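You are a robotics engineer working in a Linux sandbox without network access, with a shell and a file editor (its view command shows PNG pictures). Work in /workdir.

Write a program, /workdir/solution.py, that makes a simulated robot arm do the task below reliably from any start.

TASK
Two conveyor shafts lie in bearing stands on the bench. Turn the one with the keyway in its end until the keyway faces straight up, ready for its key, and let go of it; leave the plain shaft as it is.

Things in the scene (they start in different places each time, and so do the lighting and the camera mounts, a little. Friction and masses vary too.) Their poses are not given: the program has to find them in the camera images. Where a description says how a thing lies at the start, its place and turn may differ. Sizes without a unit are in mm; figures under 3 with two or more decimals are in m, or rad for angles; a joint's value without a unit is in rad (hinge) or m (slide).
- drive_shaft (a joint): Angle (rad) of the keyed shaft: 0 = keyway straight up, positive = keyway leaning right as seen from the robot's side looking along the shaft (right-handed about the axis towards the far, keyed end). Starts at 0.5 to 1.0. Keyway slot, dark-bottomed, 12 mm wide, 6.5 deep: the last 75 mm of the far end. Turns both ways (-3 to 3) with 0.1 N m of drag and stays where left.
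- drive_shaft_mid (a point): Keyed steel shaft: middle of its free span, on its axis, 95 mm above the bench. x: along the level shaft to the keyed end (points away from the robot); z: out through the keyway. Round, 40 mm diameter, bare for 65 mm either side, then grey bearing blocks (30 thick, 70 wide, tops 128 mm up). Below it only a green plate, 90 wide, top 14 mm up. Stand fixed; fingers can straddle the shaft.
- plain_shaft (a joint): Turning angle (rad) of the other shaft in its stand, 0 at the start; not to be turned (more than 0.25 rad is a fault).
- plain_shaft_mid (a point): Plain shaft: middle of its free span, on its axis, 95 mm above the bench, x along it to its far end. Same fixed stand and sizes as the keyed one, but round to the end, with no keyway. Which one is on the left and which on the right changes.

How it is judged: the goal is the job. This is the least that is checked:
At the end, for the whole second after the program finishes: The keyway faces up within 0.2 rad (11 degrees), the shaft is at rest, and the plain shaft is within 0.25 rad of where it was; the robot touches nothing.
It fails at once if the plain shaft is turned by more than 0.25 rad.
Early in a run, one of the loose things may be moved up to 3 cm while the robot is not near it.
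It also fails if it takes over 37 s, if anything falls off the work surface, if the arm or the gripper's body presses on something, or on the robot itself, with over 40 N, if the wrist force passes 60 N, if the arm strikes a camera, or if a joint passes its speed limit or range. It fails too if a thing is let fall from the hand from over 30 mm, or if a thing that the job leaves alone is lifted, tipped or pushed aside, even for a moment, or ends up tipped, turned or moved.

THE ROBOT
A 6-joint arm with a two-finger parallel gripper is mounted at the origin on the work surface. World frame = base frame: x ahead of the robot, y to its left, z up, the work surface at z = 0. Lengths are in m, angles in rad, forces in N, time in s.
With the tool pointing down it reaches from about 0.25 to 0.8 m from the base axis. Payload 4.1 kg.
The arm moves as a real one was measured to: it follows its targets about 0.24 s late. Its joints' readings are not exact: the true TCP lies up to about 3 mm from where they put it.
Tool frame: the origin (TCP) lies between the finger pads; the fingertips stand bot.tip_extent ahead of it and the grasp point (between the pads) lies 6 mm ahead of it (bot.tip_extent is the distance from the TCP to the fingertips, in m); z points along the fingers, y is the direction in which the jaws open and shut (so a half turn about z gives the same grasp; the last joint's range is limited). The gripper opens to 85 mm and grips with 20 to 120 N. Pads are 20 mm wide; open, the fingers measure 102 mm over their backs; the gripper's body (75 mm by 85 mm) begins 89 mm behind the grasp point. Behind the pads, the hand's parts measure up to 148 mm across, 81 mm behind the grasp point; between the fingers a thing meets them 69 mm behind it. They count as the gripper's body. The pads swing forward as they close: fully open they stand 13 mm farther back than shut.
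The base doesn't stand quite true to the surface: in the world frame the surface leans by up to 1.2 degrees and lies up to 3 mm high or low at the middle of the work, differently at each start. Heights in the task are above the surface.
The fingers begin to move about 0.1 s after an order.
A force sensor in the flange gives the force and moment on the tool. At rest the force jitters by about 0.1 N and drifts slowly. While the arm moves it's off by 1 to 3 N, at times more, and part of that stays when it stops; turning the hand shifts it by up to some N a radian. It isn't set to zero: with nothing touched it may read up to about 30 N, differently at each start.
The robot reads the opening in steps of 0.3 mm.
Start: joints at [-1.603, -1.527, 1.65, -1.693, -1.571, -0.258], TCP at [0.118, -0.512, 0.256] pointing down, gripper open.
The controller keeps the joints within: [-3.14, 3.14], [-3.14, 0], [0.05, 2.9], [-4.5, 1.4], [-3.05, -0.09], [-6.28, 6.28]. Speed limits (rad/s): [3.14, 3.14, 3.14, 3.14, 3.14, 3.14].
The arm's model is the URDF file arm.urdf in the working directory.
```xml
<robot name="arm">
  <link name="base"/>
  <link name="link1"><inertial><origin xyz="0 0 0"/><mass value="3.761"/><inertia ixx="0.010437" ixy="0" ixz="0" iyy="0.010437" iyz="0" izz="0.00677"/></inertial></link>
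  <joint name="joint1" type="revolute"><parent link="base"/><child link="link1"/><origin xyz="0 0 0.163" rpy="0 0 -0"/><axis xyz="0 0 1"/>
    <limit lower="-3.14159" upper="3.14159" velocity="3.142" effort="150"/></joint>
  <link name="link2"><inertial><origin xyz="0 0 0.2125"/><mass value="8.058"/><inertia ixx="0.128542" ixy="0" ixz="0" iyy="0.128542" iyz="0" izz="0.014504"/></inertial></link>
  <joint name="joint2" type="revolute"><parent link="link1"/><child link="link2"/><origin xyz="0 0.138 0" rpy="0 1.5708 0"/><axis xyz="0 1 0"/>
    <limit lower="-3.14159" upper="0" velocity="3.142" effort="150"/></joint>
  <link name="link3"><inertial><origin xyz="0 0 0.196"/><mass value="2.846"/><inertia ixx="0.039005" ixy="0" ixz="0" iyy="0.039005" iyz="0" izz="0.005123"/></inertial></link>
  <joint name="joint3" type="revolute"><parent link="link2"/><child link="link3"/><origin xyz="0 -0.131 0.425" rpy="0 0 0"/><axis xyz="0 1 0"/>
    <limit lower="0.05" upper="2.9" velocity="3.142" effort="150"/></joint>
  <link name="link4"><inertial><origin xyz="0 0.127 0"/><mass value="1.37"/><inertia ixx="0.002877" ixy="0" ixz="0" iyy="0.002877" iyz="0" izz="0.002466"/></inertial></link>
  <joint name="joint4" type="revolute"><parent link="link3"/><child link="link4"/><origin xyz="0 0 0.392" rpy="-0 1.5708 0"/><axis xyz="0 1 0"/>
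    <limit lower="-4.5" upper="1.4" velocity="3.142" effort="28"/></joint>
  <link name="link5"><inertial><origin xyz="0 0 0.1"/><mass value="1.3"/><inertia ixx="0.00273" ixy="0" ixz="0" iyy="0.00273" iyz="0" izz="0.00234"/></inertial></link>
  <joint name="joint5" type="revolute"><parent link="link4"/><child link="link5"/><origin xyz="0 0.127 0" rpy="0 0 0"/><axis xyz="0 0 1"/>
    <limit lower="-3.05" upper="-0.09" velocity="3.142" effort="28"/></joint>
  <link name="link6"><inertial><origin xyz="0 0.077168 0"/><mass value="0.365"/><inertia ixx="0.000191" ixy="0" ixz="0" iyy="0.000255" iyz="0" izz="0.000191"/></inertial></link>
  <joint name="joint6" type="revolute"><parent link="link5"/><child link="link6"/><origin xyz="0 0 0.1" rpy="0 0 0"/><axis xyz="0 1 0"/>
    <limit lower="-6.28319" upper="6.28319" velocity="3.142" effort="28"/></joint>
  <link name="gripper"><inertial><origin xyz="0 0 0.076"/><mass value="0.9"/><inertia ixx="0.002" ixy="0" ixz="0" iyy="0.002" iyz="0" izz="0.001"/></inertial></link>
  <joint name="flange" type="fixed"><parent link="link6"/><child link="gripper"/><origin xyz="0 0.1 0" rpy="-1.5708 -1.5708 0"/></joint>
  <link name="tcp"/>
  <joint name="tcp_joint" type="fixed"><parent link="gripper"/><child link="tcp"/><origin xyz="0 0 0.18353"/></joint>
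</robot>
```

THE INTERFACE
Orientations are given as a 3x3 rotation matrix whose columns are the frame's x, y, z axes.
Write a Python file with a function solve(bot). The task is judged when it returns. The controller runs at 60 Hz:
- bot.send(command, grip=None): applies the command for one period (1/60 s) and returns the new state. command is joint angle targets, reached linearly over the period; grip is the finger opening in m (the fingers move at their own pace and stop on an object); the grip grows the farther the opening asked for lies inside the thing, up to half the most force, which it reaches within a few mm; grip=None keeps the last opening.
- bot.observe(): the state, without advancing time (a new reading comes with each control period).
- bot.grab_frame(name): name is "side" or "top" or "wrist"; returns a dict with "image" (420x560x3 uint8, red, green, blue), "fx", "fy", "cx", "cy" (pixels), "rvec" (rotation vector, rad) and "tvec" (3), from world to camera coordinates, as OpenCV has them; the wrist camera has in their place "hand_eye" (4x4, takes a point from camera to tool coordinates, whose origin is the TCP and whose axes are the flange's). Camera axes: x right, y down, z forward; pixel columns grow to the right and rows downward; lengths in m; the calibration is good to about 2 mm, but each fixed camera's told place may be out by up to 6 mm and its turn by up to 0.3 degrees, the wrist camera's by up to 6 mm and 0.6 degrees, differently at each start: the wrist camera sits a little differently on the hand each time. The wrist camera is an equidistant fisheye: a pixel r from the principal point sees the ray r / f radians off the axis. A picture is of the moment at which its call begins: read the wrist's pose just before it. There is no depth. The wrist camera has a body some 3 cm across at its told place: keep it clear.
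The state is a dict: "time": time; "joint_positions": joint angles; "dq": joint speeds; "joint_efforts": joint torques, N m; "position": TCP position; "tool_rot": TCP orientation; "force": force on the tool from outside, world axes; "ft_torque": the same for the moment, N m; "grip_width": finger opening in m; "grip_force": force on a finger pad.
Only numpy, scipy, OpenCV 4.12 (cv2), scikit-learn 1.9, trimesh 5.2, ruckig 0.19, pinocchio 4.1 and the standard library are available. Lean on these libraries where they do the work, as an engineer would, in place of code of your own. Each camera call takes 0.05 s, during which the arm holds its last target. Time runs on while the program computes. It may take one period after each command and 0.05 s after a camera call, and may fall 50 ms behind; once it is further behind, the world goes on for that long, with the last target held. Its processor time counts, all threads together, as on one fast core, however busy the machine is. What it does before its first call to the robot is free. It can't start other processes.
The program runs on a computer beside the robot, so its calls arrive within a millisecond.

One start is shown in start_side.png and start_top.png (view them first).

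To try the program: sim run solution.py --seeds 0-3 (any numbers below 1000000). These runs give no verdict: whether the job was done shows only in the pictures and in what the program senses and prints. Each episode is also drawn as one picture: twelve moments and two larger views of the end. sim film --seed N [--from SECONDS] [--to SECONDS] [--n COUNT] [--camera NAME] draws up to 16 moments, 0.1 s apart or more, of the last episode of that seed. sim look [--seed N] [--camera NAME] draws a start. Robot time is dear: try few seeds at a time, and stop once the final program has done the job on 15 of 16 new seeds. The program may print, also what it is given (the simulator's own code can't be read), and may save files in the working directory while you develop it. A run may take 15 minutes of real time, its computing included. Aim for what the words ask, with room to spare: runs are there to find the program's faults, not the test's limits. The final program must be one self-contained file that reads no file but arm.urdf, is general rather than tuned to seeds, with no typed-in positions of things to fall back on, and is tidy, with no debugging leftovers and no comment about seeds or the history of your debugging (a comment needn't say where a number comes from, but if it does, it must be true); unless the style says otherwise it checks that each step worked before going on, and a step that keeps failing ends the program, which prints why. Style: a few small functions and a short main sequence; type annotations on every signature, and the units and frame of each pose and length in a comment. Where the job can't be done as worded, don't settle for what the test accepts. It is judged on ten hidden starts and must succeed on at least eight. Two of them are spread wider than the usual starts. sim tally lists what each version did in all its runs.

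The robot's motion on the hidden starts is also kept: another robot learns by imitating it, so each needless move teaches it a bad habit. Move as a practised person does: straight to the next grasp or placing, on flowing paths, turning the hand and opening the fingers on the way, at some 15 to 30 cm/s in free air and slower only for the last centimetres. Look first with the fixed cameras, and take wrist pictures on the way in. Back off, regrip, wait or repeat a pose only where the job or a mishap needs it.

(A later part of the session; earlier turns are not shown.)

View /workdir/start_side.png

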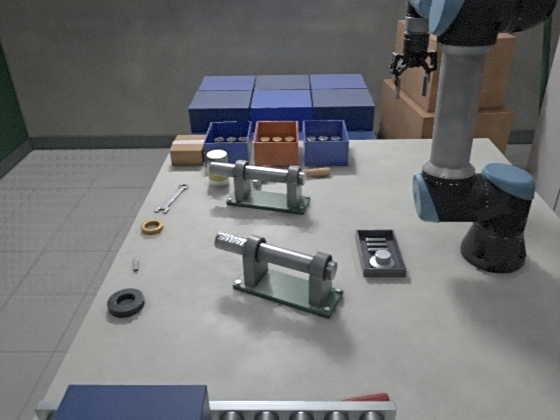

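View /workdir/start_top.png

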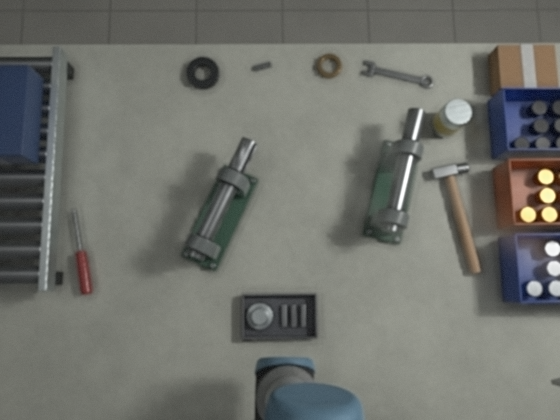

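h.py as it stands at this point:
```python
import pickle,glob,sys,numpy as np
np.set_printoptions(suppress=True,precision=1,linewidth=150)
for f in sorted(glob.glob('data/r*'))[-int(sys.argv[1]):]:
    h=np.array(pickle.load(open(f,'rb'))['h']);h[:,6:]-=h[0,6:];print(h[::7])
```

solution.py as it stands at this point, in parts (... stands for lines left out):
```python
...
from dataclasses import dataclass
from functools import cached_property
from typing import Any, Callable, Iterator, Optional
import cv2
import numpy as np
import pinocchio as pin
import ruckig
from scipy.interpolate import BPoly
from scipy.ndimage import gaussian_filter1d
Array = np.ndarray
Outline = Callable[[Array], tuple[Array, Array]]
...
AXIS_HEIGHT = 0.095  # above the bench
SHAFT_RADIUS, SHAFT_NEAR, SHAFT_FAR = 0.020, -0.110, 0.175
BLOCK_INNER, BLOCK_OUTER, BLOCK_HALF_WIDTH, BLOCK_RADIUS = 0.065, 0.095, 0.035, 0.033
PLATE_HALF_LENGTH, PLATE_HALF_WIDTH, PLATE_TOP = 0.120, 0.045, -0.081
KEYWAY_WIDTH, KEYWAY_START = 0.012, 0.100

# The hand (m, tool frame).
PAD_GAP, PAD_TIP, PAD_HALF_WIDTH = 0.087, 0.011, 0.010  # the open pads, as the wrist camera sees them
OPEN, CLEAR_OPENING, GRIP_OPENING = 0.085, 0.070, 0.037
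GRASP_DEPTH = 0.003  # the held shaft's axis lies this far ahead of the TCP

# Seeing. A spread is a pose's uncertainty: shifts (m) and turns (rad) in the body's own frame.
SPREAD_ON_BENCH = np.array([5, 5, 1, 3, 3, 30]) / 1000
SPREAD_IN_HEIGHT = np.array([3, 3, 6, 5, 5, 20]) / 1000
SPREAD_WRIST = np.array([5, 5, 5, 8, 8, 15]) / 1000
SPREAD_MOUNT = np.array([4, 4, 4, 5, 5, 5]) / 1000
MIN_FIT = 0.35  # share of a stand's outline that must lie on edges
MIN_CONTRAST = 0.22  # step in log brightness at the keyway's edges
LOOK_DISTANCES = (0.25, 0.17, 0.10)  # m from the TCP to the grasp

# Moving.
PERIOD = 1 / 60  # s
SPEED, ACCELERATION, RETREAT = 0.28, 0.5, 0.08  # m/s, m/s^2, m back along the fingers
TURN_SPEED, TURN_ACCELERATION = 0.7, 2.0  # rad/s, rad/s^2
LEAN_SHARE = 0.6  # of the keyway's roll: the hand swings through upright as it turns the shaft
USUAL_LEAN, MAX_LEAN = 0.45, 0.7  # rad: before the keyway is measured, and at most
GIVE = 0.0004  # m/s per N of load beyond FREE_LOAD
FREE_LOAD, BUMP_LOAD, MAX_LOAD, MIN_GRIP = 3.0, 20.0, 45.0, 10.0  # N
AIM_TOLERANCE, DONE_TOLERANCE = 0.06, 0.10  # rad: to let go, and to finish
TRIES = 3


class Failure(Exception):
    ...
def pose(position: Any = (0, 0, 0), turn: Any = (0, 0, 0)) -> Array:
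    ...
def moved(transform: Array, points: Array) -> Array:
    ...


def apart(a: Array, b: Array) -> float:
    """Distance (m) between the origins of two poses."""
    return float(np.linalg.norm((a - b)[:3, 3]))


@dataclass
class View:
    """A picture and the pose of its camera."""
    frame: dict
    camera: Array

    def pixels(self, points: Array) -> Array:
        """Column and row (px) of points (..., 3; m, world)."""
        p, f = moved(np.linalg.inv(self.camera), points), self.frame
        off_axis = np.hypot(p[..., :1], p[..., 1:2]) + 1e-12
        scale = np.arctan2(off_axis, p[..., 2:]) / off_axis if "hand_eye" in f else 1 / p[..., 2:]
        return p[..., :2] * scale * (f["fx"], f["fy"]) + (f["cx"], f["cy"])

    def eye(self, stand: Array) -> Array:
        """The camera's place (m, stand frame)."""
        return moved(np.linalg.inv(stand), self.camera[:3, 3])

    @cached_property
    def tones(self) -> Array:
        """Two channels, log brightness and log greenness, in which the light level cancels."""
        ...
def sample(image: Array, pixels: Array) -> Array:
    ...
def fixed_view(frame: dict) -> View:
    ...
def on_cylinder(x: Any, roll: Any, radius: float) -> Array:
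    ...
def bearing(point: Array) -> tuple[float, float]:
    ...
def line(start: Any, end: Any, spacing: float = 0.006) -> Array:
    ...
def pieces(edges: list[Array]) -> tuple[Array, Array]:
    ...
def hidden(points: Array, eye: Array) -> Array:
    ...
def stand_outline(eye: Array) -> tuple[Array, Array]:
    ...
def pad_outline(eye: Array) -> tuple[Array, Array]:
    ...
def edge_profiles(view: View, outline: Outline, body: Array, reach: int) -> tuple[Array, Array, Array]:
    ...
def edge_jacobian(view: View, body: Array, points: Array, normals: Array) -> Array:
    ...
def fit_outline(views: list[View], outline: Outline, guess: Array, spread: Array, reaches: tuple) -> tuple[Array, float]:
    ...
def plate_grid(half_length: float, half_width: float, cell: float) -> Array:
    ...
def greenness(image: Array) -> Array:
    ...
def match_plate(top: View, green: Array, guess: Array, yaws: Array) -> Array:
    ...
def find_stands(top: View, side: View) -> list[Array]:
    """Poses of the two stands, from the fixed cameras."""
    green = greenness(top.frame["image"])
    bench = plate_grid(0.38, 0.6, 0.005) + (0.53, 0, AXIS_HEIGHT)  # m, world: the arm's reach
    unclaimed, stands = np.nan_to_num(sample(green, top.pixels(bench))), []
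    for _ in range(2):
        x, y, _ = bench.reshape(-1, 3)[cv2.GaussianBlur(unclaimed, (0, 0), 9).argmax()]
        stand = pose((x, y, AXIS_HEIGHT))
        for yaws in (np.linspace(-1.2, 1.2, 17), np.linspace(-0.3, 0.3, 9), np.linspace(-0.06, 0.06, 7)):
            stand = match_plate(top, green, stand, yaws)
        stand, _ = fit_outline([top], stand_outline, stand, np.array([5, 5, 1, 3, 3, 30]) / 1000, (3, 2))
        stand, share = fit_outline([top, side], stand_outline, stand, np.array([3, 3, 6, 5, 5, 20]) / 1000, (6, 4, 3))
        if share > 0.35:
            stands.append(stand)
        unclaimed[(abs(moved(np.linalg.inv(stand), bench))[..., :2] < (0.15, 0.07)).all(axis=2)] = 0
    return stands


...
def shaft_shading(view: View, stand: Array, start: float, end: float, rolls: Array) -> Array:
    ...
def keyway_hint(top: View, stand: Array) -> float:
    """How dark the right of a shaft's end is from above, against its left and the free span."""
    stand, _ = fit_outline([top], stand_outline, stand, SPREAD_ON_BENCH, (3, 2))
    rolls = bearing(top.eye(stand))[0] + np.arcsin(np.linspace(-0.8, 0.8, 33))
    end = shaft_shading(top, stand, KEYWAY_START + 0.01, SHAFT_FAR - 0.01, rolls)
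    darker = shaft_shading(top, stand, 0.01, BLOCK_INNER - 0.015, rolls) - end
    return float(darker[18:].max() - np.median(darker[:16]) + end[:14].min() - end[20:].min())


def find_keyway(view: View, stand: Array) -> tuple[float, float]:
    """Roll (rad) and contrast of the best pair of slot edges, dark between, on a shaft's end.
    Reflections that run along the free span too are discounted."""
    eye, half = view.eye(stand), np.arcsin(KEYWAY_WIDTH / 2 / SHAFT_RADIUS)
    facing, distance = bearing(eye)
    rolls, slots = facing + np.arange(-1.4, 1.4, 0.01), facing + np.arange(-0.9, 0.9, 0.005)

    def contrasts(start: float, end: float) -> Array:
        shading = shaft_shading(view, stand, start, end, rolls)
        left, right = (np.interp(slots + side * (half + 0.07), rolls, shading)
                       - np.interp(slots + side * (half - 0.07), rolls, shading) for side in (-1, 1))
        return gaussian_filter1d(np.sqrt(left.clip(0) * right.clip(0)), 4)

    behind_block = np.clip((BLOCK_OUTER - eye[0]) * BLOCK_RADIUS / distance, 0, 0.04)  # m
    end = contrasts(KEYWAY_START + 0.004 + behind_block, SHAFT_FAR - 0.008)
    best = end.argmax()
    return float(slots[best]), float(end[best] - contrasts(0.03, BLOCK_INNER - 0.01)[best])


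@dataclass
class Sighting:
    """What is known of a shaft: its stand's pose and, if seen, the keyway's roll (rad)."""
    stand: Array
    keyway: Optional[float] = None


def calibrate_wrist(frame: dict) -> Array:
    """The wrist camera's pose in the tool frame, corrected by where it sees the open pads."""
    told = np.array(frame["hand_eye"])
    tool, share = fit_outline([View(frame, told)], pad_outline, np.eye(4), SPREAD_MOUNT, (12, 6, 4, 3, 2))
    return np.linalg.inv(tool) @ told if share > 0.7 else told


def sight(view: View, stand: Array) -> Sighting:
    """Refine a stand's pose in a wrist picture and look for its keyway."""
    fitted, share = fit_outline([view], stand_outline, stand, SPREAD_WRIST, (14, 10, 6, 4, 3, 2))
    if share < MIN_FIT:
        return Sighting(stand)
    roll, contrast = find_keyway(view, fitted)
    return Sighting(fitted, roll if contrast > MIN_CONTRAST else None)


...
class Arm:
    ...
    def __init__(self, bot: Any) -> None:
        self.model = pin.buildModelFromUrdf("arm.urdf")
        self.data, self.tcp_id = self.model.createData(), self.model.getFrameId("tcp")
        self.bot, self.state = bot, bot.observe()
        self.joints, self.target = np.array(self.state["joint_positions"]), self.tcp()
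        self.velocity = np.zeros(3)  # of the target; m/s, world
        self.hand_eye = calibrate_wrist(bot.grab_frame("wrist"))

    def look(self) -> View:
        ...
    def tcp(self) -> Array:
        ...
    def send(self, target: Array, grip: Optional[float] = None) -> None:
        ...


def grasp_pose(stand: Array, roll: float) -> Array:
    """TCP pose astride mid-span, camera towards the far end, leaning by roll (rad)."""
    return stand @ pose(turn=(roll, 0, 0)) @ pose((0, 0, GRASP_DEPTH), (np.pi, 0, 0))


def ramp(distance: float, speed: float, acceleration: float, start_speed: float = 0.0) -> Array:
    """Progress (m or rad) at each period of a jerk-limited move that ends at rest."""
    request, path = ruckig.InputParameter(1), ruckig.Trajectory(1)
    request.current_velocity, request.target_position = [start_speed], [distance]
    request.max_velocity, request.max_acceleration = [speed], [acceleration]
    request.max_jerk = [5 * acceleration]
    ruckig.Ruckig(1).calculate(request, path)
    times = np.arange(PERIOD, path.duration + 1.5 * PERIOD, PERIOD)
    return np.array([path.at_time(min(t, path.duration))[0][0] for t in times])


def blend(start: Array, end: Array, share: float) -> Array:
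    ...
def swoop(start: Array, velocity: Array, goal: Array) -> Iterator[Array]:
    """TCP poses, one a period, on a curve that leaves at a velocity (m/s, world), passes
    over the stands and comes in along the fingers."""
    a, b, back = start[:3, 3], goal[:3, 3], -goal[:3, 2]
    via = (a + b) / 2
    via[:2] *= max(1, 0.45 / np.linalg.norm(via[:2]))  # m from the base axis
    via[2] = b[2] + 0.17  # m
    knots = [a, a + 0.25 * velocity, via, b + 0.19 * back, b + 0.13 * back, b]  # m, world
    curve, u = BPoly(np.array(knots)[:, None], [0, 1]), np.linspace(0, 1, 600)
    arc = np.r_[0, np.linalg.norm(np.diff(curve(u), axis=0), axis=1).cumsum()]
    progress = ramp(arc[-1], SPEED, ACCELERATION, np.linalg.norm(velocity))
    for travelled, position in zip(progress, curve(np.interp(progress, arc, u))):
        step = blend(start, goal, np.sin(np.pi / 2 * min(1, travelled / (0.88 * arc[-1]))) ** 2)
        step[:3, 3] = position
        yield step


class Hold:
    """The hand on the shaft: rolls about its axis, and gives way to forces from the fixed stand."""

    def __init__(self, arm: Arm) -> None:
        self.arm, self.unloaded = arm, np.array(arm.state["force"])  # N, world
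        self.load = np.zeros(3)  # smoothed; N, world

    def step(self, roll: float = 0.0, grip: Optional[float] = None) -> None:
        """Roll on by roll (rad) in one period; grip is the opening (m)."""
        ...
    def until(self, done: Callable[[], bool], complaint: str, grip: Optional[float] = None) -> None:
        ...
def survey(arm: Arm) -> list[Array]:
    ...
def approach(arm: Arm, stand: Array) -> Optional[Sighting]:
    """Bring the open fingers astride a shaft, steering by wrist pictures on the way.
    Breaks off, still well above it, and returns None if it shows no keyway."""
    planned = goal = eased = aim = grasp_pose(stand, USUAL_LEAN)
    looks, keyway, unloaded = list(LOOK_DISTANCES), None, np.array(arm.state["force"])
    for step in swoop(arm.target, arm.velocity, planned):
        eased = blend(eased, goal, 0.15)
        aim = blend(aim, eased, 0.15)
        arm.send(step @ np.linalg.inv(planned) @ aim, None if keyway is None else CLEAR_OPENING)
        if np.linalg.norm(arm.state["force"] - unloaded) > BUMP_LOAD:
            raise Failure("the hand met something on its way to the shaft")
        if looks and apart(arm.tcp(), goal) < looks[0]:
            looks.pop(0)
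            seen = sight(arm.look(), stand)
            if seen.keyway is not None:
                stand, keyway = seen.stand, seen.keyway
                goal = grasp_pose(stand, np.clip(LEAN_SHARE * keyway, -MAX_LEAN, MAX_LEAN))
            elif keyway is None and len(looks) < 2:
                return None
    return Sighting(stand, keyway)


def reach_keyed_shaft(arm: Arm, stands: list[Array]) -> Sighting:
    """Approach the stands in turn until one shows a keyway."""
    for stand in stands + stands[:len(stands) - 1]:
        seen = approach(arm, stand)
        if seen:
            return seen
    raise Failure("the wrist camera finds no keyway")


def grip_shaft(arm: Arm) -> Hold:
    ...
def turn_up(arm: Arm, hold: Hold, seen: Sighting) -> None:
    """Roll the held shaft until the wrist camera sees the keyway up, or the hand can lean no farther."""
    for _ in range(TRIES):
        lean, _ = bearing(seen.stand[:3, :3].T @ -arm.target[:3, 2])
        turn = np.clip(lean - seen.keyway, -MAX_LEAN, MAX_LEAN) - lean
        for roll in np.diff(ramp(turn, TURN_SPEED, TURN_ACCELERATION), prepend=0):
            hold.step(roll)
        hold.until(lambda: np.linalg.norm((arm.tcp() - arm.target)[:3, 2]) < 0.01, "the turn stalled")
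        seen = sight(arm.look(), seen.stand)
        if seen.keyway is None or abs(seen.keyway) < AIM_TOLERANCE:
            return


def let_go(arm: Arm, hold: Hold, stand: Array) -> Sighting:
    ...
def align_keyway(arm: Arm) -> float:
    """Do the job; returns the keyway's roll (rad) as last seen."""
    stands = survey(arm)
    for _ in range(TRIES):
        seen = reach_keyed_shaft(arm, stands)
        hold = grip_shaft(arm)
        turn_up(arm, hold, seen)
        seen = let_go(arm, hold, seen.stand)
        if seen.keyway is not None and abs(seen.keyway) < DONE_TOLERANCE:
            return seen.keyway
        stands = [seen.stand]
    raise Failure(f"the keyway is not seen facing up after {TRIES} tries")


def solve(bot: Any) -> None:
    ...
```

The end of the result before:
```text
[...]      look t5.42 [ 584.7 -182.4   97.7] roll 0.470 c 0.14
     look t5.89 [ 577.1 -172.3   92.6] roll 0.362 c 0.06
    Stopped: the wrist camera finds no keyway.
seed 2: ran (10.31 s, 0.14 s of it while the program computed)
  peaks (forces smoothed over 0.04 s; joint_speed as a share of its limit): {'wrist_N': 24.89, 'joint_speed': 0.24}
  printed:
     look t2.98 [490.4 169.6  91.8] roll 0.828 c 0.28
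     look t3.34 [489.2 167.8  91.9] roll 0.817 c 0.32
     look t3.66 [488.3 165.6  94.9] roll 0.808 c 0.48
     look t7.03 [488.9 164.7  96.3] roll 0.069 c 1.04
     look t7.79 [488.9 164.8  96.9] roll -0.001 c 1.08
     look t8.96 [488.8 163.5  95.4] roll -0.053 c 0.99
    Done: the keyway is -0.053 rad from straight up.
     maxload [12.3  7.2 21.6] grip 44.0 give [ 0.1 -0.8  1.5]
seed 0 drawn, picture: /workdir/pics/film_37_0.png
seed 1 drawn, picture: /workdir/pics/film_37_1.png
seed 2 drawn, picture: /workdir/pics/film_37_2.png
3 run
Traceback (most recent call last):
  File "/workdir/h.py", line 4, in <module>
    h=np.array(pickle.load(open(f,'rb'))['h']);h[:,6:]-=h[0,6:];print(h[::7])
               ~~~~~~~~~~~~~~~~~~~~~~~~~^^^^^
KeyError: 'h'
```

```bash
cd /workdir; cat > h.py <<'E'
import pickle,glob,sys,numpy as np
np.set_printoptions(suppress=True,precision=1,linewidth=150)
for f in sorted(glob.glob('data/r*'))[-int(sys.argv[1]):]:
    L=pickle.load(open(f,'rb'))
    if 'h' in L: h=np.array(L['h']);h[:,6:]-=h[0,6:];print(h[::7])
E
cat > l.py <<'E'
import pickle,glob,sys
from solution import *
rows=[]
for f in sorted(glob.glob('data/r*'))[-int(sys.argv[1]):]:
    L=pickle.load(open(f,'rb'));o=[]
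    for fr,c,s,r in L['looks'][:6]:
        v=View(fr,c);im=fr['image'].copy()
        for p in v.pixels(moved(s,stand_outline(v.eye(s))[0]))[::2]: cv2.circle(im,tuple(np.round(p).astype(int)),0,(255,0,0),-1)
        im=im[:300,70:400].copy();cv2.putText(im,'%.2f c%.2f'%r,(5,290),0,.7,(255,255,0),2);o.append(im)
    rows.append(np.hstack(o+[o[0]*0]*(6-len(o))))
cv2.imwrite('a.png',np.vstack(rows)[...,::-1])
E
python h.py 3; python l.py 3
```

View /workdir/a.png

```text
[[  4.6   0.    0.    0.   69.9   0.    0.    0.    0. ]
 [  4.7  -0.2   0.   -0.2  69.9   0.    0.    0.    0. ]
 [  4.8  -0.    0.    0.1  69.3   0.    0.    0.    0. ]
 [  4.9   0.1  -0.1   0.   65.7   0.    0.    0.    0. ]
 [  5.   -0.1   0.   -0.   58.6   0.    0.    0.    0. ]
 [  5.2  -0.1   0.    0.   50.    0.    0.    0.    0. ]
 [  5.3  -1.6  -3.6  -2.4  42.6   5.7  -0.    0.    0. ]
 [  5.4  -6.  -16.3  -6.4  38.8  25.6  -0.2   0.3   0.4]
 [  5.5  -7.3 -16.   -9.1  37.9  41.4  -0.5   0.6   1. ]
 [  5.6  -2.8 -13.1  -4.6  37.9  41.5  -0.7   0.9   1.5]
 [  5.8   3.6  -9.4   1.8  37.9  41.3  -0.7   1.2   1.8]
 [  5.9   7.8  -6.8   5.9  37.9  41.2  -0.5   1.5   1.8]
 [  6.    8.   -4.7   3.6  37.9  41.7  -0.3   1.8   1.7]
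 [  6.1   4.2  -2.3  -2.8  37.9  42.5  -0.1   1.9   1.7]
 [  6.2  -0.3   1.2 -10.1  37.9  43.1  -0.1   1.8   1.9]
 [  6.3  -3.    4.  -13.   37.9  43.3  -0.1   1.6   2.3]
 [  6.5  -2.1   4.8 -10.8  37.9  42.9  -0.2   1.4   2.7]
 [  6.6   0.3   4.2  -5.8  37.9  42.5  -0.2   1.2   3. ]
 [  6.7   3.9   2.4  -0.9  37.9  42.1  -0.2   1.2   3.1]
 [  6.8   5.5   1.1   1.8  37.9  41.9  -0.1   1.2   3. ]
 [  6.9   6.2   0.2   2.9  37.9  41.8   0.1   1.2   3. ]
 [  7.    5.2  -0.1   2.8  37.9  41.9   0.2   1.2   2.9]
 [  7.2   3.7   0.5   2.   37.9  42.1   0.3   1.1   2.9]
 [  7.3   2.4   1.2   3.1  37.9  42.    0.4   1.1   2.8]
 [  7.4   1.2   2.4   4.4  37.9  41.9   0.4   1.1   2.8]
 [  7.5  -0.    3.2   5.6  37.9  41.9   0.4   1.    2.7]
 [  7.7  -0.9   2.8   5.6  37.9  41.9   0.4   0.8   2.6]
 [  7.8   0.3   0.6   8.6  43.8   0.    0.4   0.7   2.4]]
[[  4.3   0.    0.    0.   69.9   0.    0.    0.    0. ]
 [  4.4   0.   -0.   -0.1  69.9   0.    0.    0.    0. ]
 [  4.5  -0.1  -0.1  -0.   69.3   0.    0.    0.    0. ]
 [  4.6  -0.   -0.   -0.   65.7   0.    0.    0.    0. ]
 [  4.7   0.    0.   -0.   58.6   0.    0.    0.    0. ]
 [  4.8   0.    0.    0.1  50.    0.    0.    0.    0. ]
 [  5.    0.    0.1  -0.2  42.6   0.    0.    0.    0. ]
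 [  5.1  -4.5  -3.   -7.4  38.8  25.7  -0.    0.    0.1]
 [  5.2  -8.   -2.5 -13.7  37.9  41.5  -0.3  -0.1   0.5]
 [  5.3  -3.8  -2.4  -7.6  37.9  41.5  -0.6  -0.1   0.9]
 [  5.4   3.5  -2.9   4.1  37.9  41.1  -0.5  -0.1   0.9]
 [  5.5   8.5  -4.   11.3  37.9  41.   -0.3   0.1   0.7]
 [  5.7   7.2  -4.1   7.   37.9  41.9   0.1   0.3   0.4]
 [  5.8  -0.4  -0.   -7.9  37.9  43.6   0.2   0.3   0.4]
 [  5.9  -7.8   5.5 -20.3  37.9  44.4  -0.1   0.1   1. ]
 [  6.   -7.8   7.2 -19.6  37.9  43.9  -0.5  -0.2   1.8]
 [  6.1  -0.6   3.9  -8.7  37.9  42.4  -0.7  -0.4   2.3]
 [  6.2   8.   -1.7   3.9  37.9  41.4  -0.6  -0.4   2.4]
 [  6.4  12.3  -5.5  10.1  37.9  41.1  -0.2  -0.4   2. ]
 [  6.5  10.8  -5.5   8.2  37.9  41.6   0.3  -0.4   1.6]
 [  6.6   6.1  -2.1   2.6  37.9  42.3   0.6  -0.4   1.4]
 [  6.7   0.3   2.   -1.8  37.9  42.6   0.6  -0.4   1.4]
 [  6.8  -2.6   4.5  -3.   37.9  42.6   0.6  -0.4   1.5]
 [  6.9  -4.2   5.7  -2.2  37.9  42.5   0.5  -0.5   1.6]
 [  7.1  -4.2   5.2  -0.1  37.9  42.2   0.3  -0.6   1.7]
 [  7.2  -2.8   3.6   2.3  37.9  42.    0.2  -0.7   1.7]
 [  7.3  -1.8   2.2   3.6  37.9  41.9   0.2  -0.7   1.6]
 [  7.5  -1.    0.9   4.   37.9  42.    0.1  -0.7   1.6]
 [  7.6  -0.7   0.7   3.4  37.9  42.    0.1  -0.8   1.6]
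 [  7.7  -0.6   1.2   2.5  37.9  42.1   0.1  -0.8   1.6]
 [  7.9  -1.    1.4   2.2  37.9  42.2   0.1  -0.8   1.6]
 [  8.    0.8   0.8   7.5  41.4   0.    0.1  -0.8   1.5]]
```

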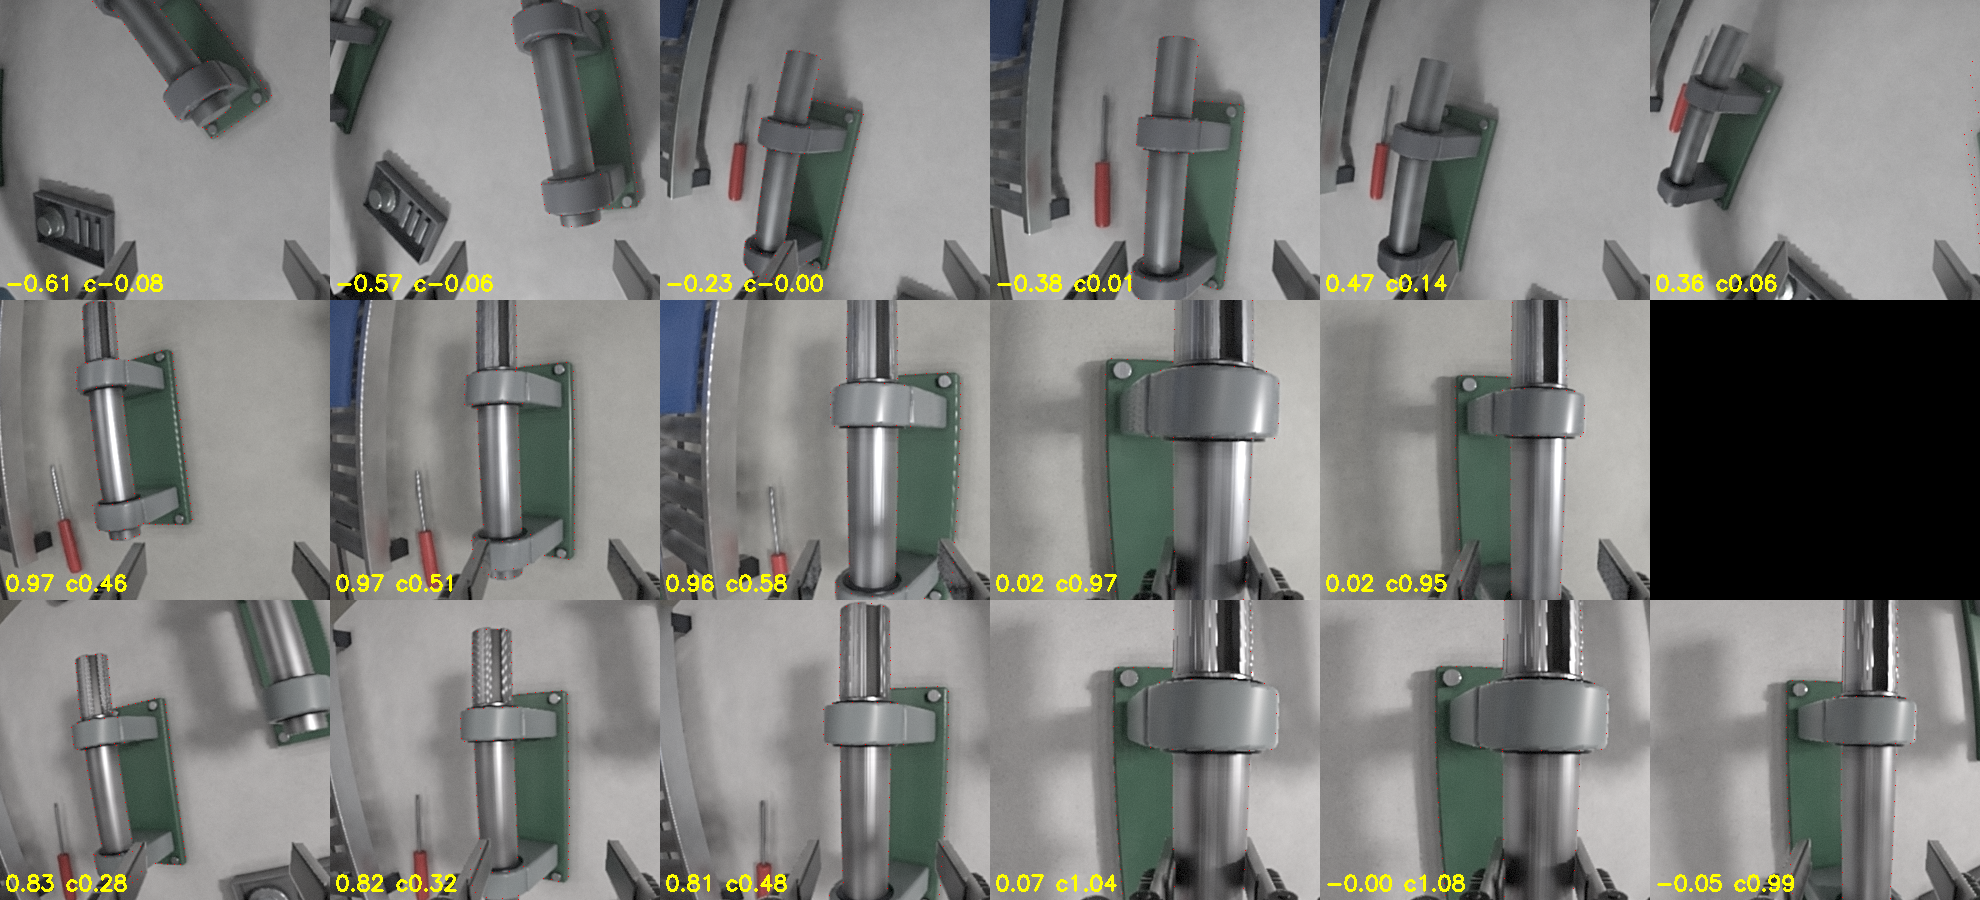

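```bash
cd /workdir; python - <<'E'
s=open('solution.py').read()
def between(a,b,new):
    global s
    i=s.index(a);j=s.index(b,i);s=s[:i]+new+s[j:]
def rep(a,b):
    global s
    assert a in s,a
    s=s.replace(a,b)
between("        shading = shaft_shading(view, stand, start, end, rolls)\n        left","\n    behind_block",'''        steps = 10 * gaussian_filter1d(shaft_shading(view, stand, start, end, rolls), 4, order=1)
        fall, rise = (side * np.interp(slots + side * half, rolls, steps) for side in (-1, 1))
        return np.sqrt(fall.clip(0) * rise.clip(0))
''')
between('@dataclass\nclass Sighting','def calibrate_wrist','''@dataclass
class Sighting:
    """A stand's pose, and the roll (rad) and contrast of what looks most like a keyway on its shaft."""
    stand: Array
    keyway: float = 0.0
    contrast: float = 0.0

    @property
    def keyed(self) -> bool:
        """Whether a keyway was clearly seen."""
        return self.contrast > MIN_CONTRAST


''')
between("    if share < MIN_FIT:\n        return Sighting","\n\n# ------",'''    return Sighting(fitted, *find_keyway(view, fitted)) if share > MIN_FIT else Sighting(stand)


def shows_end(view: View, stand: Array, lean: float) -> bool:
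    """Whether a view takes in the shaft's far end, from about the roll lean (rad)."""
    pixels = view.pixels(moved(stand, on_cylinder(KEYWAY_START + 0.03, lean + np.arange(-1, 2), SHAFT_RADIUS)))
    inside = (pixels > 0) & (pixels < view.frame["image"].shape[1::-1])
    return bool(inside.all() and -0.2 < bearing(view.eye(stand))[0] - lean < 0.6)
''')
between('        self.hand_eye = calibrate','    def tcp','''        self.frame = bot.grab_frame("wrist")
        self.hand_eye = calibrate_wrist(self.frame)  # the camera's pose in the tool frame

    def view(self) -> View:
        """The wrist camera as it stands now, with its last picture."""
        return View(self.frame, self.tcp() @ self.hand_eye)

    def look(self) -> View:
        """Take a wrist picture."""
        self.state = self.bot.observe()
        self.frame = self.bot.grab_frame("wrist")
        return self.view()

''')
rep(", start_speed: float = 0.0)",")")
rep("request.current_velocity, request.target_position = [start_speed], [distance]\n    request.max_velocity, request.max_acceleration = [speed], [acceleration]\n    request.max_jerk = [5 * acceleration]",
 "request.target_position, request.max_velocity = [distance], [speed]\n    request.max_acceleration, request.max_jerk = [acceleration], [5 * acceleration]")
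between("    a, b, back = start","\n\nclass Hold",'''    fade = 0.12  # s, time constant in which the first velocity dies away
    a, b, back = start[:3, 3] + fade * velocity, goal[:3, 3], -goal[:3, 2]
    via = (a + b) / 2
    via[:2] *= max(1, 0.45 / np.linalg.norm(via[:2]))  # at least this far (m) from the base axis
    via[2] = b[2] + 0.17  # m, clear of the bearing blocks
    out = a - start[:3, 2] * max(0, via[2] - a[2])
    knots = [a, out, via, b + 0.19 * back, b + 0.14 * back, b]  # m, world
    curve, u = BPoly(np.array(knots)[:, None], [0, 1]), np.linspace(0, 1, 600)
    arc = np.r_[0, np.linalg.norm(np.diff(curve(u), axis=0), axis=1).cumsum()]
    progress = ramp(arc[-1], SPEED, ACCELERATION)
    for n, position in enumerate(curve(np.interp(progress, arc, u))):
        step = blend(start, goal, np.sin(np.pi / 2 * min(1, progress[n] / (0.88 * arc[-1]))) ** 2)
        step[:3, 3] = position - fade * velocity * np.exp(-(n + 1) * PERIOD / fade)
        yield step
''')
between("    Breaks off, still","\n\ndef reach_keyed",'''    Breaks off above it, and returns None, if it shows no keyway."""
    lean, next_look, sightings = USUAL_LEAN, FIRST_LOOK, []
    planned = goal = eased = aim = grasp_pose(stand, lean)
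    found, unloaded = None, np.array(arm.state["force"])
    for step in swoop(arm.target, arm.velocity, planned):
        eased = blend(eased, goal, 0.2)
        aim = blend(aim, eased, 0.2)
        arm.send(step @ np.linalg.inv(planned) @ aim, CLEAR_OPENING if found else None)
        if np.linalg.norm(arm.state["force"] - unloaded) > BUMP_LOAD:
            raise Failure("the hand met something on its way to the shaft")
        to_go = apart(arm.tcp(), goal)
        if LAST_LOOK < to_go < next_look and shows_end(arm.view(), stand, lean):
            sightings.append(sight(arm.look(), stand))
            stand, next_look = sightings[-1].stand, to_go - LOOK_SPACING
            if to_go < DECIDE_WITHIN and np.mean([seen.contrast for seen in sightings]) < MIN_CONTRAST:
                return None
            if sightings[-1].keyed:
                if not found:
                    lean = np.clip(LEAN_SHARE * sightings[-1].keyway, -MAX_LEAN, MAX_LEAN)
                found = sightings[-1]
            goal = grasp_pose(stand, lean)
    return found
''')
rep("seen.keyway is None or","not seen.keyed or");rep("seen.keyway is not None and","seen.keyed and")
rep("LOOK_DISTANCES = (0.25, 0.17, 0.10)  # m from the TCP to the grasp","FIRST_LOOK, DECIDE_WITHIN, LAST_LOOK = 0.25, 0.19, 0.05  # m from the TCP to the grasp\nLOOK_SPACING = 0.08  # m")
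rep("MIN_CONTRAST = 0.22","MIN_CONTRAST = 0.15");rep("GIVE = 0.0004","GIVE = 0.00017");rep("0.070, 0.037","0.066, 0.038")
rep("np.array([5, 5, 1, 3, 3, 30]) / 1000, (3","SPREAD_ON_BENCH, (3");rep("np.array([3, 3, 6, 5, 5, 20]) / 1000, (6","SPREAD_IN_HEIGHT, (6");rep("share > 0.35","share > MIN_FIT")
open('solution.py','w').write(s)
E
cat solution.py tail.py > dev.py; sim run dev.py --seeds 1-4 | grep -v drawn; python h.py 2; python l.py 4
```

View /workdir/a.png

```text
seed 1: ran (8.36 s, 0.07 s of it while the program computed)
  peaks (forces smoothed over 0.04 s; joint_speed as a share of its limit): {'wrist_N': 37.22, 'joint_speed': 0.32}
  printed:
     look t2.73 [ 584.4 -182.3   91.1] roll 0.513 c 0.28
     look t3.12 [ 585.3 -180.6   90.2] roll 0.509 c 0.33
     look t5.84 [ 586.6 -181.5   92.9] roll 0.017 c 0.42
     look t7.01 [ 586.3 -182.    94.1] roll -0.005 c 0.35
    Done: the keyway is -0.005 rad from straight up.
     maxload [ 6.1 23.6 25.6] grip 29.0 give [ 1.6 -1.3 -1.1]
seed 2: ran (9.45 s, 0.1 s of it while the program computed)
  peaks (forces smoothed over 0.04 s; joint_speed as a share of its limit): {'wrist_N': 15.83, 'joint_speed': 0.23}
  printed:
     look t2.95 [490.3 169.6  91.6] roll 0.832 c 0.20
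     look t3.32 [488.9 167.2  92.6] roll 0.822 c 0.26
     look t3.67 [488.3 165.6  94.8] roll 0.819 c 0.36
     look t6.95 [488.8 165.   97. ] roll 0.057 c 0.89
     look t8.10 [488.8 163.9  95.5] roll 0.051 c 0.78
    Done: the keyway is +0.051 rad from straight up.
     maxload [ 6.4  3.6 14.6] grip 28.0 give [-0.1 -0.4  1.4]
seed 3: ran (8.27 s, 0.11 s of it while the program computed)
  peaks (forces smoothed over 0.04 s; joint_speed as a share of its limit): {'wrist_N': 14.2, 'joint_speed': 0.27}
  printed:
     look t2.42 [ 591.5 -270.1   91.3] roll 0.531 c 0.44
     look t2.83 [ 591.4 -271.1   92.9] roll 0.545 c 0.50
     look t5.76 [ 592.1 -271.8   94.4] roll 0.031 c 0.66
     look t6.92 [ 592.6 -272.3   90.8] roll 0.024 c 0.62
    Done: the keyway is +0.024 rad from straight up.
     maxload [ 7.   6.7 10.3] grip 28.0 give [ 0.1 -0.3  0.3]
seed 4: ran (10.26 s, 0.11 s of it while the program computed)
  peaks (forces smoothed over 0.04 s; joint_speed as a share of its limit): {'wrist_N': 12.25, 'joint_speed': 0.22}
  printed:
     look t3.08 [613.3 131.7  93.8] roll 0.759 c 0.37
     look t3.46 [613.1 130.3  94.5] roll 0.744 c 0.38
     look t3.83 [613.5 129.3  95.5] roll 0.749 c 0.39
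     look t6.99 [614.4 127.9  94.6] roll 0.065 c 0.70
     look t7.74 [614.7 127.2  93.7] roll -0.006 c 0.71
     look t8.91 [614.2 127.4  92.8] roll -0.023 c 0.57
    Done: the keyway is -0.023 rad from straight up.
     maxload [ 5.3  3.4 12.7] grip 28.0 give [ 0.1 -0.3  1.5]
4 run
[[  4.3   0.    0.    0.   66.    0.    0.    0.    0. ]
 [  4.5   0.   -0.1  -0.1  66.    0.    0.    0.    0. ]
 [  4.6  -0.   -0.    0.   65.1   0.    0.    0.    0. ]
 [  4.7   0.   -0.   -0.   61.6   0.    0.    0.    0. ]
 [  4.8   0.    0.   -0.1  55.1   0.    0.    0.    0. ]
 [  4.9   0.1   0.1   0.   47.4   0.    0.    0.    0. ]
 [  5.    0.   -0.2   0.1  41.1   0.    0.    0.    0. ]
 [  5.2  -3.1  -2.9  -4.6  38.8  21.8  -0.    0.    0. ]
 [  5.3  -3.8  -2.8  -6.   38.5  27.3  -0.1   0.    0.1]
 [  5.4  -3.4  -2.7  -5.5  38.5  27.2  -0.1   0.    0.2]
 [  5.5  -2.4  -2.5  -4.9  38.5  27.2  -0.1   0.    0.2]
 [  5.6  -1.7  -2.4  -4.7  38.5  27.2  -0.1   0.    0.3]
 [  5.7  -1.4  -1.8  -6.8  38.5  27.4  -0.2   0.    0.3]
 [  5.9  -1.5  -0.3  -9.8  38.5  27.7  -0.2   0.    0.5]
 [  6.   -1.7   1.4 -11.9  38.5  27.9  -0.2  -0.    0.6]
 [  6.1  -1.2   2.5 -12.7  38.5  27.9  -0.2  -0.1   0.8]
 [  6.2  -0.5   3.  -12.   38.5  27.8  -0.2  -0.1   1. ]
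 [  6.3   0.7   3.4 -11.   38.5  27.6  -0.2  -0.1   1.2]
 [  6.4   2.4   2.8  -8.8  38.5  27.3  -0.2  -0.1   1.3]
 [  6.6   4.1   2.4  -6.7  38.5  27.1  -0.2  -0.2   1.4]
 [  6.7   4.9   2.4  -4.   38.5  27.   -0.1  -0.2   1.5]
 [  6.8   5.    2.4  -1.8  38.5  27.   -0.1  -0.2   1.5]
 [  6.9   5.1   2.5   0.4  38.5  26.9  -0.   -0.2   1.5]
 [  7.1   4.7   2.3   1.6  38.5  26.9   0.   -0.2   1.5]
 [  7.2   4.2   1.8   2.1  38.5  26.9   0.1  -0.3   1.5]
 [  7.3   3.9   1.5   2.   38.5  26.9   0.1  -0.3   1.5]
 [  7.4   3.5   1.    1.8  38.5  26.9   0.1  -0.3   1.5]
 [  7.5   2.9   1.2   1.2  38.5  27.    0.1  -0.3   1.5]
 [  7.7   2.3   1.7   0.6  38.5  27.    0.1  -0.3   1.5]
 [  7.8   2.4   2.2   0.6  38.5  27.    0.1  -0.3   1.5]
 [  7.9   1.8   0.9  -0.   44.4   0.    0.1  -0.3   1.5]]
[[  4.2   0.    0.    0.   66.    0.    0.    0.    0. ]
 [  4.3   0.1   0.   -0.   66.    0.    0.    0.    0. ]
 [  4.5   0.   -0.1  -0.1  65.1   0.    0.    0.    0. ]
 [  4.6  -0.   -0.   -0.   61.6   0.    0.    0.    0. ]
 [  4.7   0.1   0.   -0.   55.1   0.    0.    0.    0. ]
 [  4.8  -0.   -0.1   0.1  47.4   0.    0.    0.    0. ]
 [  4.9   0.   -0.    0.1  41.1   0.7   0.    0.    0. ]
 [  5.   -4.9  -3.6  -7.7  38.8  21.9  -0.    0.    0. ]
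 [  5.2  -6.3  -3.2 -10.4  38.5  27.4  -0.1   0.    0.2]
 [  5.3  -4.7  -3.1  -7.9  38.5  27.3  -0.2  -0.    0.3]
 [  5.4  -2.2  -3.1  -4.4  38.5  27.2  -0.2   0.    0.4]
 [  5.5  -0.8  -3.2  -2.7  38.5  27.2  -0.2   0.    0.5]
 [  5.6  -0.9  -2.6  -5.2  38.5  27.6  -0.2   0.    0.5]
 [  5.7  -1.9  -0.3 -10.7  38.5  28.1  -0.3   0.    0.6]
 [  5.8  -3.1   1.9 -14.6  38.5  28.3  -0.3  -0.    0.8]
 [  6.   -2.5   3.3 -13.9  38.5  28.2  -0.4  -0.1   1. ]
 [  6.1  -1.    3.1 -11.8  38.5  28.   -0.4  -0.1   1.2]
 [  6.2   1.3   2.3  -8.3  38.5  27.7  -0.4  -0.2   1.3]
 [  6.3   3.6   2.   -5.3  38.5  27.5  -0.4  -0.2   1.4]
 [  6.4   4.2   1.1  -3.6  38.5  27.3  -0.4  -0.2   1.5]
 [  6.5   5.2   1.3  -2.   38.5  27.2  -0.3  -0.2   1.5]
 [  6.7   5.2   1.6   0.8  38.5  27.1  -0.3  -0.2   1.5]
 [  6.8   5.8   1.6   3.5  38.5  27.   -0.2  -0.3   1.5]
 [  6.9   5.    2.3   4.5  38.5  27.   -0.2  -0.3   1.4]
 [  7.1   3.7   2.5   5.1  38.5  27.   -0.1  -0.4   1.4]
 [  7.2   0.8  -0.6   2.9  49.4   0.   -0.1  -0.4   1.4]]
```

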